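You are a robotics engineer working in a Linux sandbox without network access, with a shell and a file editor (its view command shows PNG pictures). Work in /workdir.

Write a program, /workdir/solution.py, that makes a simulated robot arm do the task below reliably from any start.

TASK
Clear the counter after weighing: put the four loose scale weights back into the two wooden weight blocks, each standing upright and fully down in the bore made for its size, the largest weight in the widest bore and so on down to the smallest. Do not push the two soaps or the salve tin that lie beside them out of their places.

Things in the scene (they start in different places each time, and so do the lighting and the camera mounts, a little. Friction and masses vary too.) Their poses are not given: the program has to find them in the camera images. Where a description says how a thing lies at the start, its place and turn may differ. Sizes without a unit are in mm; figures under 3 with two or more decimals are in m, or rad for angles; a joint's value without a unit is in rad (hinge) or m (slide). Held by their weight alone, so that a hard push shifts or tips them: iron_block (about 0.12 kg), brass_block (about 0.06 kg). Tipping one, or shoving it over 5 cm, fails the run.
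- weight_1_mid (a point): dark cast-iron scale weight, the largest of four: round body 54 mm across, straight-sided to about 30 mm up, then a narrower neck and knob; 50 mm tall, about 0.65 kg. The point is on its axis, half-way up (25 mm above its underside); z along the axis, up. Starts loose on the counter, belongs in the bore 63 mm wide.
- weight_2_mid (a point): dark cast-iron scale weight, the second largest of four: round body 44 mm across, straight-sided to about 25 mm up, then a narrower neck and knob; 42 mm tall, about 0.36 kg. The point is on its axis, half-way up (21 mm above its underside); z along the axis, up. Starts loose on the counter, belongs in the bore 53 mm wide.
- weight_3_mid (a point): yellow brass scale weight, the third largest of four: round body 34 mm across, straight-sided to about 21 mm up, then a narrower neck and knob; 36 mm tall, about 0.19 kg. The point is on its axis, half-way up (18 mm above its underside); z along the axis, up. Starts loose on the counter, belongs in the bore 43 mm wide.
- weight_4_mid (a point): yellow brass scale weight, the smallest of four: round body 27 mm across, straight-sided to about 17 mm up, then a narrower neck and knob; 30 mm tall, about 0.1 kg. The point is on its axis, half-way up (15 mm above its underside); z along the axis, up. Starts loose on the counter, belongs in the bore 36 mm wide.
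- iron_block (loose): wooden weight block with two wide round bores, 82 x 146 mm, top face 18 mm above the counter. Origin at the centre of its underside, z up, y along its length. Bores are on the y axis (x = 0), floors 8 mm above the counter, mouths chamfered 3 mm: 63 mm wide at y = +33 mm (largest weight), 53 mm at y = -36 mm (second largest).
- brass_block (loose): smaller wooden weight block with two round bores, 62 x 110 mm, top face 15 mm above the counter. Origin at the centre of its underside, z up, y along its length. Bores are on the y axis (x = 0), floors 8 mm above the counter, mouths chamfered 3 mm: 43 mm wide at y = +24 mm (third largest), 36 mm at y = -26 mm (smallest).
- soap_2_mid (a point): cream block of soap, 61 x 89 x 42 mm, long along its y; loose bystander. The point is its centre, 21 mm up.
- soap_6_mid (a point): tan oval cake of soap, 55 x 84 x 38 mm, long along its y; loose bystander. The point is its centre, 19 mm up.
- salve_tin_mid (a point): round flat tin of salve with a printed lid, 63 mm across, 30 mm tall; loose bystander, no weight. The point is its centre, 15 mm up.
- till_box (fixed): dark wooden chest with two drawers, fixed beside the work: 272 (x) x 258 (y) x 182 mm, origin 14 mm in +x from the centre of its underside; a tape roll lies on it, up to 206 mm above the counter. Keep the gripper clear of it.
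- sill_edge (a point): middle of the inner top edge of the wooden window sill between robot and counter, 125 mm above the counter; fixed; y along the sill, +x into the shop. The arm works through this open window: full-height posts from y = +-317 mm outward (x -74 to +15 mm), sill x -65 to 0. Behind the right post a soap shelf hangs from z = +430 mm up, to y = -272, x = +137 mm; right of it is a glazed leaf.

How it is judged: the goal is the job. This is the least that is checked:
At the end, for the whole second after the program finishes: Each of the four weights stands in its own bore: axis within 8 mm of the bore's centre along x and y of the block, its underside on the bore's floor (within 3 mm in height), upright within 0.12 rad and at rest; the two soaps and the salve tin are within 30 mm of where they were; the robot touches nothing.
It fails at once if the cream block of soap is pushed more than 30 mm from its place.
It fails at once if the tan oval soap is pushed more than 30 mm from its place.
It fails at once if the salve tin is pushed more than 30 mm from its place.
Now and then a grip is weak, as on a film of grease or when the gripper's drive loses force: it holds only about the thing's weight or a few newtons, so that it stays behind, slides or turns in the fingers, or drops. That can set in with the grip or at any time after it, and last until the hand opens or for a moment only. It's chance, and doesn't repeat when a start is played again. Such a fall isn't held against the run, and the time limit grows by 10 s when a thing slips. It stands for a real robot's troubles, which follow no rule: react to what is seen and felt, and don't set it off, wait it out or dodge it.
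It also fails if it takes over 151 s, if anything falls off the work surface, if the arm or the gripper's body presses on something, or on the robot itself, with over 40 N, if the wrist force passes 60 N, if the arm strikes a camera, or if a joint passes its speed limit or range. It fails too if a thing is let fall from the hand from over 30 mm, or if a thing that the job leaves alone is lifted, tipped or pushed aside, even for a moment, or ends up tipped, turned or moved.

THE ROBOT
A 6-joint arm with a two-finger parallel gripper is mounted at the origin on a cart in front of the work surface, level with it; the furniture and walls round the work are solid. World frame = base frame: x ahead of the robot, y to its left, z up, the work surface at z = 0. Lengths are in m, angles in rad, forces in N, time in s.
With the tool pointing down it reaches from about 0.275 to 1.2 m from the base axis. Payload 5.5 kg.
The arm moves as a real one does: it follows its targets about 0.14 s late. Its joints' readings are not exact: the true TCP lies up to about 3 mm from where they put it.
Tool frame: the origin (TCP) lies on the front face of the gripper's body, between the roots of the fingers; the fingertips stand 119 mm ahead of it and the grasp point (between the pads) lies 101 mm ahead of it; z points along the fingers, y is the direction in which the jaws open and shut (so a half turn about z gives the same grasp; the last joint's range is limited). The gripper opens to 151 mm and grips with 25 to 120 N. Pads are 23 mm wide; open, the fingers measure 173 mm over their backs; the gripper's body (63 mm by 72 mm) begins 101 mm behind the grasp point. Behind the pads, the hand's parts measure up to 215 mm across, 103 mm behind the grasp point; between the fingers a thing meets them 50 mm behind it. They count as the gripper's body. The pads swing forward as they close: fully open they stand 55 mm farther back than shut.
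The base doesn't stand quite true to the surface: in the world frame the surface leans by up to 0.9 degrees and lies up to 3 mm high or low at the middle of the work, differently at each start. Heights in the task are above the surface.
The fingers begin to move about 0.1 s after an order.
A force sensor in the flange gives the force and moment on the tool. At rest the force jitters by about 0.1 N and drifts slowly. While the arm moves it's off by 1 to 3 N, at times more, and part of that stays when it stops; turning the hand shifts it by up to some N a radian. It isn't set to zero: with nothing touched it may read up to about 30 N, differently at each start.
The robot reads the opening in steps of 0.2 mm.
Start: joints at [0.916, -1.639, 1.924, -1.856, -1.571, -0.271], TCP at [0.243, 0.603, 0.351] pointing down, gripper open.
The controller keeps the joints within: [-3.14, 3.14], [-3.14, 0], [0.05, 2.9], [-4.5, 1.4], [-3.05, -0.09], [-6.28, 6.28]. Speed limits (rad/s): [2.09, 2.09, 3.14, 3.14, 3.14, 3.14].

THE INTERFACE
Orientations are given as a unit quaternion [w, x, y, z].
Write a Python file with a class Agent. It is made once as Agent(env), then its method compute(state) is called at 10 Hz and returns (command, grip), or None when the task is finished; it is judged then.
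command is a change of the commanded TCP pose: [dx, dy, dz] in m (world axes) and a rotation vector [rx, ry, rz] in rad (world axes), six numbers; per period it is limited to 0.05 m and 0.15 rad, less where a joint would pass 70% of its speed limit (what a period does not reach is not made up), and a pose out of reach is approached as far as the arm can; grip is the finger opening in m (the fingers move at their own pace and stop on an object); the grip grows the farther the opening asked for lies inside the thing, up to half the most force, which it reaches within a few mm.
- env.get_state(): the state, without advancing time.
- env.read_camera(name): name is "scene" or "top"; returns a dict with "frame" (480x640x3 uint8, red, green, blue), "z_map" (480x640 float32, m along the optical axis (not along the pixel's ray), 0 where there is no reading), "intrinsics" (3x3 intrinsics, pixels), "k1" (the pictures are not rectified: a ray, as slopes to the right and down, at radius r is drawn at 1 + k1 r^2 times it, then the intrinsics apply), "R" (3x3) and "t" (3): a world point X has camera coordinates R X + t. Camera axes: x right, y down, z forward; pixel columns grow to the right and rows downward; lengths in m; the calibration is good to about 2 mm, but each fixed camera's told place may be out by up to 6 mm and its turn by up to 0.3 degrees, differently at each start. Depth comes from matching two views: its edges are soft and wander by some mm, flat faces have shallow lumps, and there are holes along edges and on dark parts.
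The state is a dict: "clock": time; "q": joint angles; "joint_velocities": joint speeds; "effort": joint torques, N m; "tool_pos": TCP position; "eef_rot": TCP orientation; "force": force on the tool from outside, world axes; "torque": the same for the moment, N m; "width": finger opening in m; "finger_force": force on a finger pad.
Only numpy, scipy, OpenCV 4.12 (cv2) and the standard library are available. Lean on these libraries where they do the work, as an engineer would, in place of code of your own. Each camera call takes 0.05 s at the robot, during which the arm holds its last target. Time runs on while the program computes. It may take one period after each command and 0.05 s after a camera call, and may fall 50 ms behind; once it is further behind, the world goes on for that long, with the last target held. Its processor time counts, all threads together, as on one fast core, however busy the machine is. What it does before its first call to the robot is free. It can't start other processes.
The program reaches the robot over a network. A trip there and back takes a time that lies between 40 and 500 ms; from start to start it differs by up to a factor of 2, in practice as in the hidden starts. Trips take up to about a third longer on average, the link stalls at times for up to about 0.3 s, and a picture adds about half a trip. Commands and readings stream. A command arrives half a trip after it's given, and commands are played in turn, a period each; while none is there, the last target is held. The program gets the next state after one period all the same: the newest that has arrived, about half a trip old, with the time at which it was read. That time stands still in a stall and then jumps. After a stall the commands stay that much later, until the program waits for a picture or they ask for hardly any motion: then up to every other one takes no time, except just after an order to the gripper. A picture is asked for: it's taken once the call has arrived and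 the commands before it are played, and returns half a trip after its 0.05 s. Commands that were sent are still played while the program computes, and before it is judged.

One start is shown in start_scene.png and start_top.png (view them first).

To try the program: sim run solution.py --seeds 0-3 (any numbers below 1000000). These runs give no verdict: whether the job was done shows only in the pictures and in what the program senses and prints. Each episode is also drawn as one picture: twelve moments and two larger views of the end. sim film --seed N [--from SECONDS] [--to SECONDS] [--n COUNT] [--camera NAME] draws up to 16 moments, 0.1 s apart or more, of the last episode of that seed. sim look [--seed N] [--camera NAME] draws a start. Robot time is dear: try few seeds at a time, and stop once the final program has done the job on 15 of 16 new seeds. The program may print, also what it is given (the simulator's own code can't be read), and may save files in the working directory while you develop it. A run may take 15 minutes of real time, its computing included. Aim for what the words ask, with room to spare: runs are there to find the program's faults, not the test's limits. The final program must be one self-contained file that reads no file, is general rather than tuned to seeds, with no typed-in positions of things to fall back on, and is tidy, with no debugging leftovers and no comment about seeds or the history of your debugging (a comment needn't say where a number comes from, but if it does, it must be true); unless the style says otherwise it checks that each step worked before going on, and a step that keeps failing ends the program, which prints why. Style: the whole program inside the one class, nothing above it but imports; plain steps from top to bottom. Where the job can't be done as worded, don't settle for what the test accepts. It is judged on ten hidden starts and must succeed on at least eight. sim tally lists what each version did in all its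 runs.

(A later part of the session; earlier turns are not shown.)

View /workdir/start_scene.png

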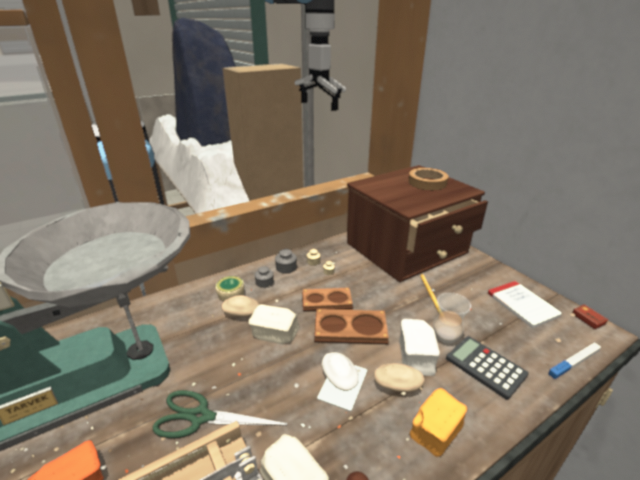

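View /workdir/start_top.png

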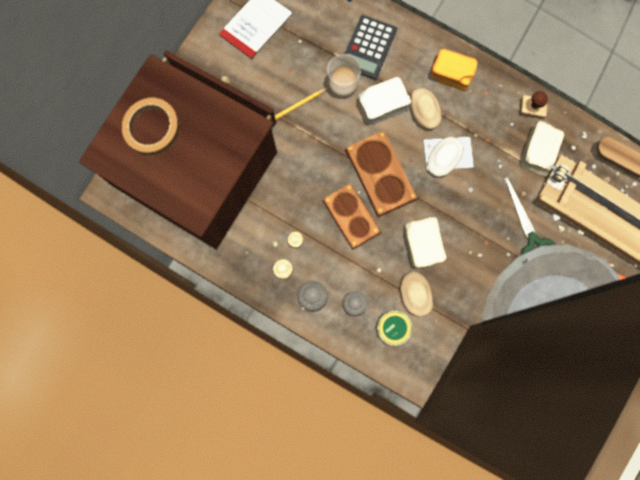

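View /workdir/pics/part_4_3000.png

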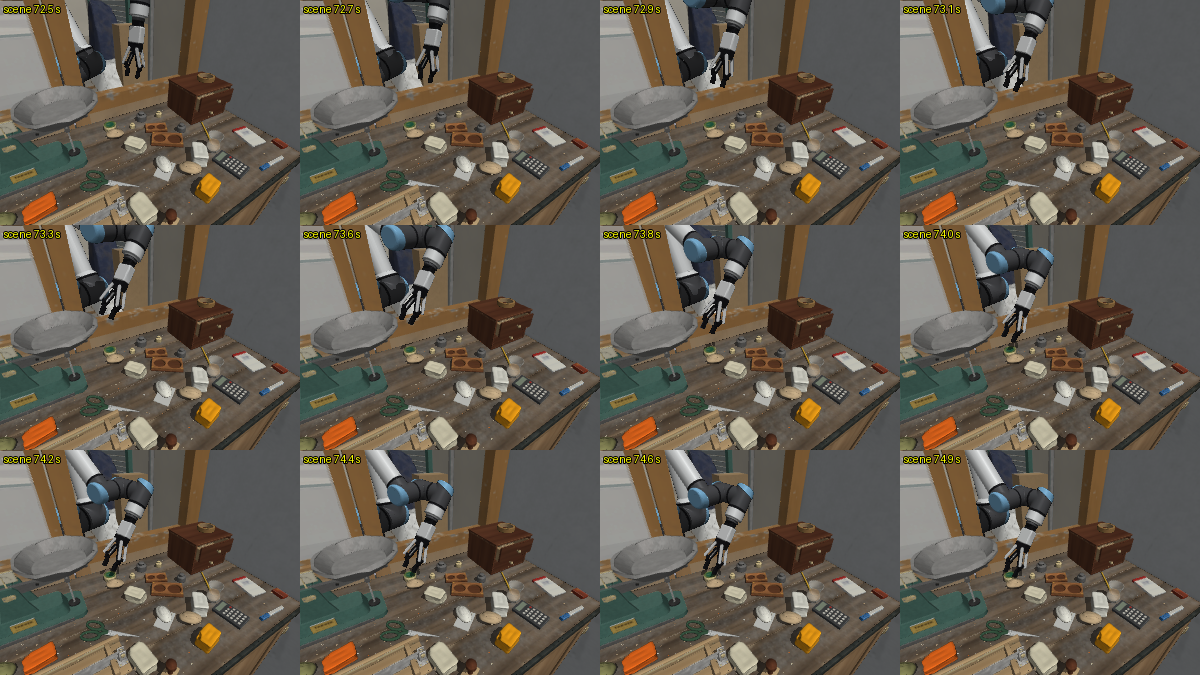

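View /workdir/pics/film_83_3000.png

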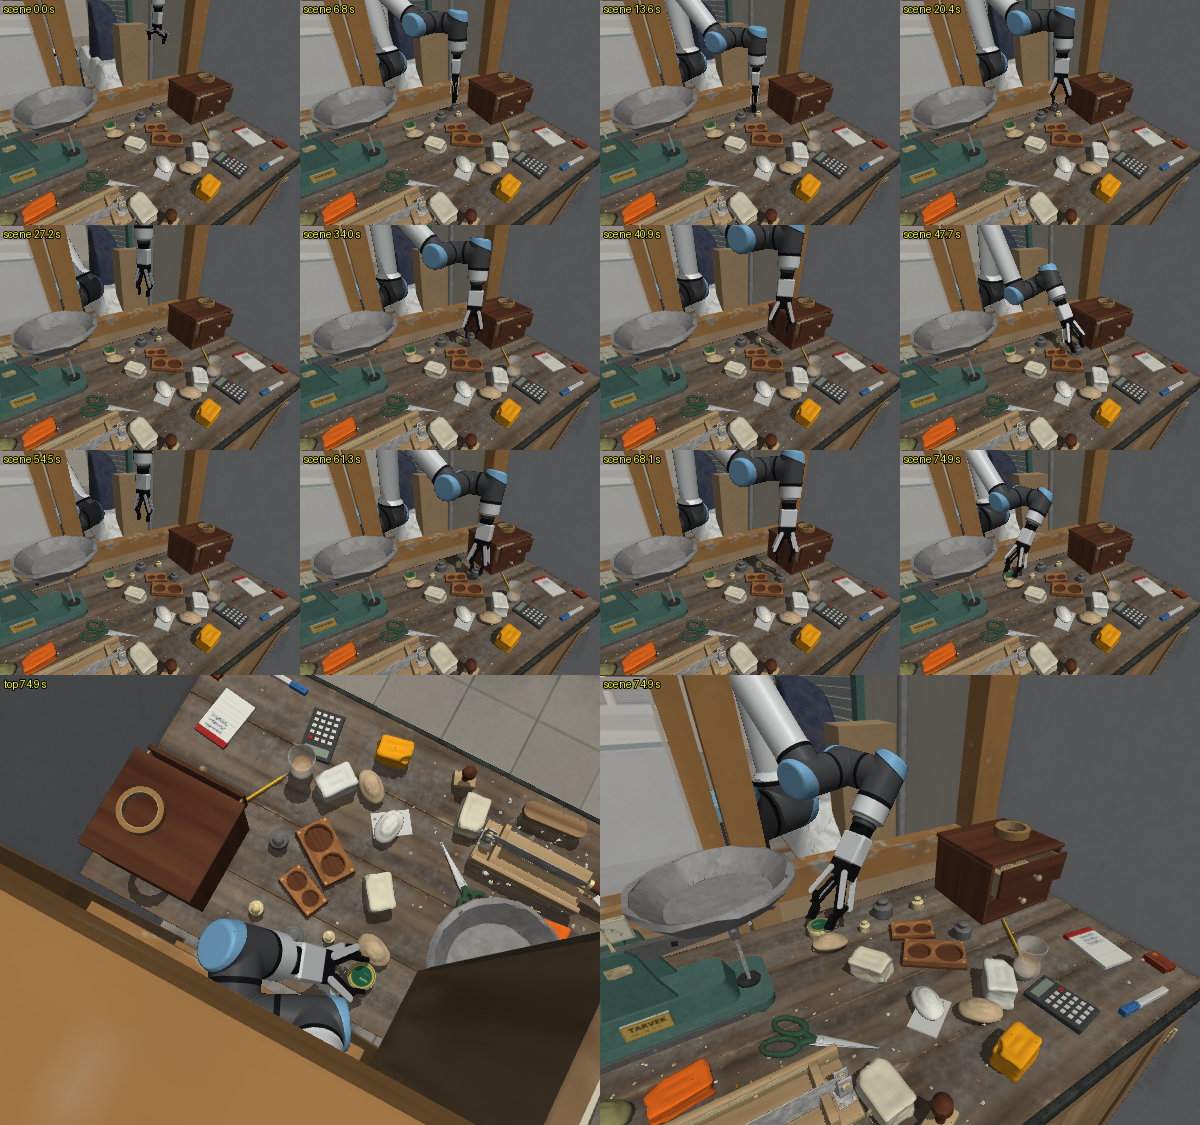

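```bash
cd /workdir; cat dev.py; cat t12.py; cat t13.py; ls data old logs | head -150; cat ed.py
```

```bash
cd /workdir; timeout 200 sim film --seed 3000 --from 69.5 --to 70 --n 1 --camera top; timeout 100 sim tally | tail -30
```

```text
import sys, pickle, time, numpy as np, traceback
sys.path.insert(0,'/workdir')
import solution
class Agent(solution.Agent):
    def __init__(s, env):
        s.log=[];s.shots=[];s.tag=str(time.time_ns())[-12:-3]
        class E:
            def read_camera(_,n):
                c=env.read_camera(n);s.shots.append((n,s.state['clock'],c));return c
        super().__init__(E());print('tag',s.tag)
    def compute(s, st):
        try: r=super().compute(st)
        except Exception: traceback.print_exc(file=sys.stdout); r=None
        if hasattr(s,'pose'):
            g=s.steps;names=[]
            while g is not None and g.gi_frame: names.append(g.gi_code.co_name);g=g.gi_yieldfrom
            s.log.append(dict(st,pose=s.pose.copy(),meas=s.measured(),opening=s.opening,where='/'.join(names[1:-1])))
        if r is not None and st['clock']>148: print('DEV STOP'); r=None
        if r is None: pickle.dump(dict(log=s.log,shots=s.shots,axes=s.axes,origin=s.origin),open(f'logs/{s.tag}.pkl','wb'))
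        return r
from t9 import *
for tag in sys.argv[1:]:
    L=pickle.load(open(f'logs/{tag}.pkl','rb'));e=Env(L);a=Agent(e);a.state={'clock':0};a.say=lambda t:None;a.survey();out=[]
    while e.q:
        for w in a.weights: w['doubtful']=True
        try: a.look();out.append(f"{e.t:.0f}:"+''.join('T' if w['toppled'] else 'A' if w['askew'] else 'S' if w['seated'] else '.' for w in a.weights))
        except RuntimeError as x: out.append(str(x))
    print(tag,' '.join(out),flush=True)
from t5 import *
from scipy.spatial.transform import Rotation as Ro
def joints(a,P):
    T=a.axes@a.tool_axes(P);al=T[...,2];W=P[:,:3]@a.axes.T+a.origin-(.119+.2804)*al
    pan=np.arctan2(W[:,1],W[:,0])-np.arcsin(.174/np.hypot(W[:,0],W[:,1]));ah=np.c_[np.cos(pan),np.sin(pan),0*pan];le=np.cross([0,0,1],ah)
    li=np.cross(al,le);li/=np.linalg.norm(li,axis=1)[:,None];I=W-.12*li;o,u=(I*ah).sum(1),I[:,2]-.181;sp=np.hypot(o,u)
    q3=np.pi-np.arccos((.613**2+.572**2-sp**2)/(2*.613*.572));q2=-(np.arctan2(u,o)+np.arccos((.613**2+sp**2-.572**2)/(2*.613*sp)))
    q4=-np.arctan2(li[:,2],(li*ah).sum(1))-q2-q3;q5=np.arccos((al*le).sum(1));q6=np.unwrap(np.arctan2((li*T[...,0]).sum(1),(li*T[...,1]).sum(1)))
    return np.c_[pan,q2,q3,q4,q5,q6]
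fs=sorted(glob.glob('data/p_*'))+sorted(glob.glob('old/p_*'))
for i in range(int(sys.argv[1]),len(fs),4):
    a=Agent(Env(fs[i]));a.state=a.env.d['st'];out=[];a.say=lambda t:out.append(t.replace('weight ','').replace('goes to its bore, with ','').replace('goes to a free spot, with','F').replace(' mm of room',''))
    P=[];a.step=lambda:iter([P.append(a.pose.copy())]);a.settle=lambda:iter([]);run=lambda g:list(g)
    try:
        a.survey();run(a.enter())
        for w,p in a.choose_pushes(): run(a.approach(p,w['height']+.015));run(a.move(p,.05));run(a.rise())
        run(a.park())
        for _ in range(8):
            if all(w['seated'] for w in a.weights): break
            w,(p,r,q)=a.choose_transfer();run(a.approach(p,w['height']+.005));run(a.move(p,.08))
            for x in r+[q]: run(a.move(x,.13))
            run(a.rise());run(a.park())
            if np.linalg.norm(q[:2]-a.bore(w))<.015: w.update(seated=True,xy=a.bore(w),base=.008)
            else: w.update(xy=q[:2]-(.008+a.setback(2*w['radius']))*a.tool_axes(q)[:2,2])
    except RuntimeError as e: out.append('FAIL '+str(e))
    P=np.array(P);Q=joints(a,P);V=abs(np.diff(Q,axis=0)).max(0)/.1/[2.09,2.09,3.14,3.14,3.14,3.14]
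    c,rad=a.hand_spheres(P[P[:,2]>.1],.07)
    print(i,'|'.join(out),f'  elbow {Q[:,2].max():.2f} speed {V.max():.2f}@{V.argmax()} arm {1000*a.arm_room(P).min():.0f}@z{P[a.arm_room(P).argmin(),2]:.2f} high-hand {1000*(a.distance(c,[],())-rad).min():.0f}',flush=True)
data:
p_1799231820422421980.pkl
p_1799231820681642052.pkl
p_1799231821034674619.pkl
p_1799231821222117527.pkl
p_1799231829730880247.pkl
p_1799231830536419432.pkl
p_1799231831559371226.pkl
p_1799231831885457717.pkl
p_1799231839715527351.pkl
p_1799231839733284432.pkl
p_1799231841334748927.pkl
p_1799231842462077488.pkl
p_1799231848697496779.pkl
p_1799231849456177271.pkl
p_1799231849629323629.pkl
p_1799231852242034362.pkl
p_1799231857063860829.pkl
p_1799231857947066727.pkl
p_1799231860019746109.pkl
p_1799231860092892624.pkl
p_1799231868444796877.pkl
p_1799231868463008954.pkl
p_1799231869181931400.pkl
p_1799231871467625042.pkl
p_1799231877548580807.pkl
p_1799231877731417678.pkl
p_1799231878675433363.pkl
p_1799231879948976040.pkl
p_1799231885811580108.pkl
p_1799231886378957155.pkl

logs:
081975058.pkl
241902468.pkl
326047520.pkl
353297392.pkl
353544928.pkl
353596859.pkl
353602695.pkl
510738834.pkl
515038758.pkl
531445761.pkl
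550880221.pkl
551079993.pkl
551212177.pkl
567300980.pkl
811826277.pkl
811837398.pkl
920393881.pkl
920791209.pkl
920967171.pkl
920972868.pkl

old:
p_1799225071939694957.pkl
p_1799225072220389611.pkl
p_1799225072536300164.pkl
p_1799225072542696112.pkl
p_1799225416006319373.pkl
p_1799225416334000637.pkl
p_1799225416355473460.pkl
p_1799225417639082014.pkl
p_1799225423979107986.pkl
p_1799225423997870500.pkl
p_1799225424366038182.pkl
p_1799225424661400348.pkl
p_1799225430794910652.pkl
p_1799225431913911519.pkl
import re
def setfn(s,name,new):
    m=re.search(r'(    @staticmethod\n)?    def %s\(.*?(?=\n    (def |@static|# ---)|\Z)'%name,s,re.S)
    assert m,name
    return s[:m.start()]+new.strip('\n')+'\n'+s[m.end():]
def rep(s,a,b):
    assert s.count(a)==1,(a,s.count(a)); return s.replace(a,b)
```

```text
picture: /workdir/pics/part_5_3000.png
version 1, probe.py: 4 runs, on seeds 0-3; peak wrist force 0 N, highest fall 0 mm, largest shift of a thing to be left alone 0 mm
version 2, probe.py: 40 runs, on seeds 4-13,100-129; peak wrist force 0 N, highest fall 0 mm, largest shift of a thing to be left alone 0 mm
version 3, dev.py: 4 runs, on seeds 0-2; peak wrist force 37 N, highest fall 4 mm, largest shift of a thing to be left alone 0 mm
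version 4, exp.py: 1 runs, on seeds 0; peak wrist force 1 N, highest fall 0 mm, largest shift of a thing to be left alone 0 mm
version 5, exp.py: 1 runs, on seeds 0; peak wrist force 25 N, highest fall 0 mm, largest shift of a thing to be left alone 0 mm
version 6, drop.py: 3 runs, on seeds 3-5; peak wrist force 26 N, highest fall 9 mm, largest shift of a thing to be left alone 0 mm
version 7, dev.py: 9 runs, on seeds 6-13,2000; peak wrist force 40 N, highest fall 14 mm, largest shift of a thing to be left alone 0 mm
version 8, drop.py: 4 runs, on seeds 14-17; peak wrist force 23 N, highest fall 12 mm, largest shift of a thing to be left alone 2 mm
version 9, solution.py: 8 runs, on seeds 2000-2007; peak wrist force 30 N, highest fall 0 mm, largest shift of a thing to be left alone 0 mm
version 10, solution.py as it stands: 9 runs, on seeds 2000,3000-3007; peak wrist force 65 N, highest fall 5 mm, largest shift of a thing to be left alone 2 mm
```

```bash
cd /workdir; cat t9.py; head -30 t5.py; cat > t14.py <<'E'
from t9 import *
import glob
def rep(a,views):
    o=[]
    for w in a.weights:
        c=a.candidates(views,w)
        wrong=[(f,xy) for f,xy in c if min(np.linalg.norm(xy-v['xy']) for v in a.weights)>.025]
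        f,xy=max(wrong,key=lambda c:c[0]) if wrong else (0,np.zeros(2))
        cl=a.distance(a.at_height(np.array([w['xy'],xy]),0.),[],())
        o.append(f"{w['fit']:.2f}(c{1000*cl[0]:.0f})/{f:.2f}(c{1000*cl[1]:.0f})")
    return ' '.join(o)
for tag in sys.argv[1:]:
    L=pickle.load(open(f'logs/{tag}.pkl','rb'));e=Env(L);a=Agent(e);a.state={'clock':0};a.say=lambda t:None
    fw=a.find_weights
    def hook(v): fw(v);a.v=v
    a.find_weights=hook
    a.survey();print(tag,rep(a,a.v))
    while e.q:
        try: a.look();print('   ',rep(a,a.v))
        except RuntimeError as x: print(x)
E
timeout 600 python3 t14.py $(ls logs | sed 's/.pkl//')
```

View /workdir/pics/part_5_3000.png

```text
import pickle,glob,sys,time,numpy as np,cv2
np.set_printoptions(precision=1,suppress=True,linewidth=200)
from solution import Agent
class Env:
    def __init__(s,L): s.q=list(L['shots'])
    def read_camera(s,n): x=s.q.pop(0);assert x[0]==n;s.t=x[1];return x[2]
if __name__=='__main__':
  for tag in sys.argv[1:]:
    L=pickle.load(open(f'logs/{tag}.pkl','rb'));e=Env(L);a=Agent(e);a.state={'clock':0};a.survey();print(tag)
    say=a.say;a.say=lambda t:None
    seen=set()
    while e.q:
        views=[dict(a.photograph(n,1),**a.cameras[n]) for n in ('top','scene')]
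        for v in views:a.paint(v)
        a.blocks=[a.fit_block(views[0],i,p)[1] for i,p in enumerate(a.blocks)]
        ff=a.fit_freely;a.fit_freely=lambda *x:None;a.find_weights(views);a.fit_freely=ff;a.state['clock']=e.t
        for w in a.weights:
            key=(w['name'],*np.round(w['xy']/.02))
            if np.linalg.norm(w['xy']-a.bore(w))<.03 and (key not in seen or not e.q):
                seen.add(key);o=(w['xy']-a.bore(w))*1000;a.say=lambda t:print(round(e.t),o,t);a.fit_freely(views,w)
import pickle,glob,sys,time,numpy as np,cv2
np.set_printoptions(precision=3,suppress=True,linewidth=200)
from solution import Agent
class Env:
    def __init__(s,f): s.d=pickle.load(open(f,'rb'));s.k=0
    def read_camera(s,n): s.k+=1; return s.d[n,s.k%2]
if __name__=='__main__':
  for i,f in enumerate(sorted(glob.glob('data/p_*'))):
    a=Agent(Env(f));a.state=a.env.d['st'];out=[];a.say=lambda t:out.append(t.replace('weight ','').replace('goes to its bore, with ','').replace(' mm of room',''))
    try:
        a.survey();out.append(f"fit {min(w['fit'] for w in a.weights):.2f} stand {all(a.can_stand(w) for w in a.weights)}")
        P=a.choose_pushes();out.append('push '+str([round(1000*float(a.room(p,2*w['radius']+.024,a.others(w)))) for w,p in P])+f" {abs(np.sin(P[0][1][3]-P[1][1][3])):.2f}")
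        for _ in range(8):
            if all(w['seated'] for w in a.weights): break
            w,(p,r,q)=a.choose_transfer();out[-1]+=f' n{len(r)} h{1000*(r[0][2]-p[2]):.0f}'
            if np.linalg.norm(q[:2]-a.bore(w))<.015: w.update(seated=True,xy=a.bore(w),base=.008)
            else: w.update(xy=q[:2]-(.008+a.setback(2*w['radius']))*a.tool_axes(q)[:2,2])
    except RuntimeError as e: out.append('FAIL '+str(e))
    print(i,' | '.join(out),flush=True)
081975058 0.67(c79)/0.31(c-10) 0.64(c123)/0.57(c-10) 0.69(c72)/0.39(c-10) 0.72(c54)/0.44(c-10)
    0.67(c79)/0.32(c-10) 0.65(c124)/0.58(c-10) 0.68(c72)/0.40(c-10) 0.72(c53)/0.44(c-10)
    0.67(c79)/0.32(c-10) 0.65(c124)/0.59(c-10) 0.67(c72)/0.40(c-10) 0.72(c55)/0.44(c-10)
    0.67(c79)/0.32(c-10) 0.65(c124)/0.56(c-10) 0.69(c72)/0.40(c-10) 0.72(c55)/0.44(c-10)
    0.68(c79)/0.32(c-10) 0.66(c124)/0.57(c-10) 0.68(c72)/0.40(c-10) 0.72(c55)/0.45(c-10)
    0.67(c79)/0.31(c-10) 0.65(c124)/0.59(c-10) 0.67(c72)/0.40(c-10) 0.73(c55)/0.44(c-10)
    0.67(c79)/0.31(c-10) 0.65(c124)/0.57(c-10) 0.68(c72)/0.40(c-10) 0.71(c55)/0.45(c-10)
241902468 0.66(c72)/0.32(c-10) 0.66(c103)/0.54(c-10) 0.74(c53)/0.45(c-10) 0.73(c84)/0.44(c-10)
    0.65(c72)/0.31(c-10) 0.66(c103)/0.54(c-10) 0.75(c53)/0.46(c-10) 0.72(c90)/0.45(c-10)
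    0.66(c72)/0.32(c-10) 0.78(c84)/0.54(c-10) 0.74(c53)/0.46(c-10) 0.72(c90)/0.44(c-10)
    0.78(c98)/0.31(c-10) 0.78(c84)/0.54(c-10) 0.74(c53)/0.45(c-10) 0.72(c90)/0.43(c-10)
    0.78(c98)/0.32(c-10) 0.78(c84)/0.54(c-10) 0.73(c138)/0.45(c-10) 0.73(c90)/0.43(c-10)
326047520 0.67(c79)/0.31(c-10) 0.64(c123)/0.57(c-10) 0.69(c72)/0.39(c-10) 0.72(c54)/0.44(c-10)
Traceback (most recent call last):
  File "/workdir/t14.py", line 19, in <module>
    try: a.look();print('   ',rep(a,a.v))
         ~~~~~~^^
  File "/workdir/solution.py", line 169, in look
    views = [dict(self.photograph(name, 1), **self.cameras[name]) for name in ("top", "scene")]
                  ~~~~~~~~~~~~~~~^^^^^^^^^
  File "/workdir/solution.py", line 530, in photograph
    shots = [self.env.read_camera(name) for _ in range(count)]
             ~~~~~~~~~~~~~~~~~~~~^^^^^^
  File "/workdir/t9.py", line 6, in read_camera
    def read_camera(s,n): x=s.q.pop(0);assert x[0]==n;s.t=x[1];return x[2]
                                              ^^^^^^^
AssertionError
```

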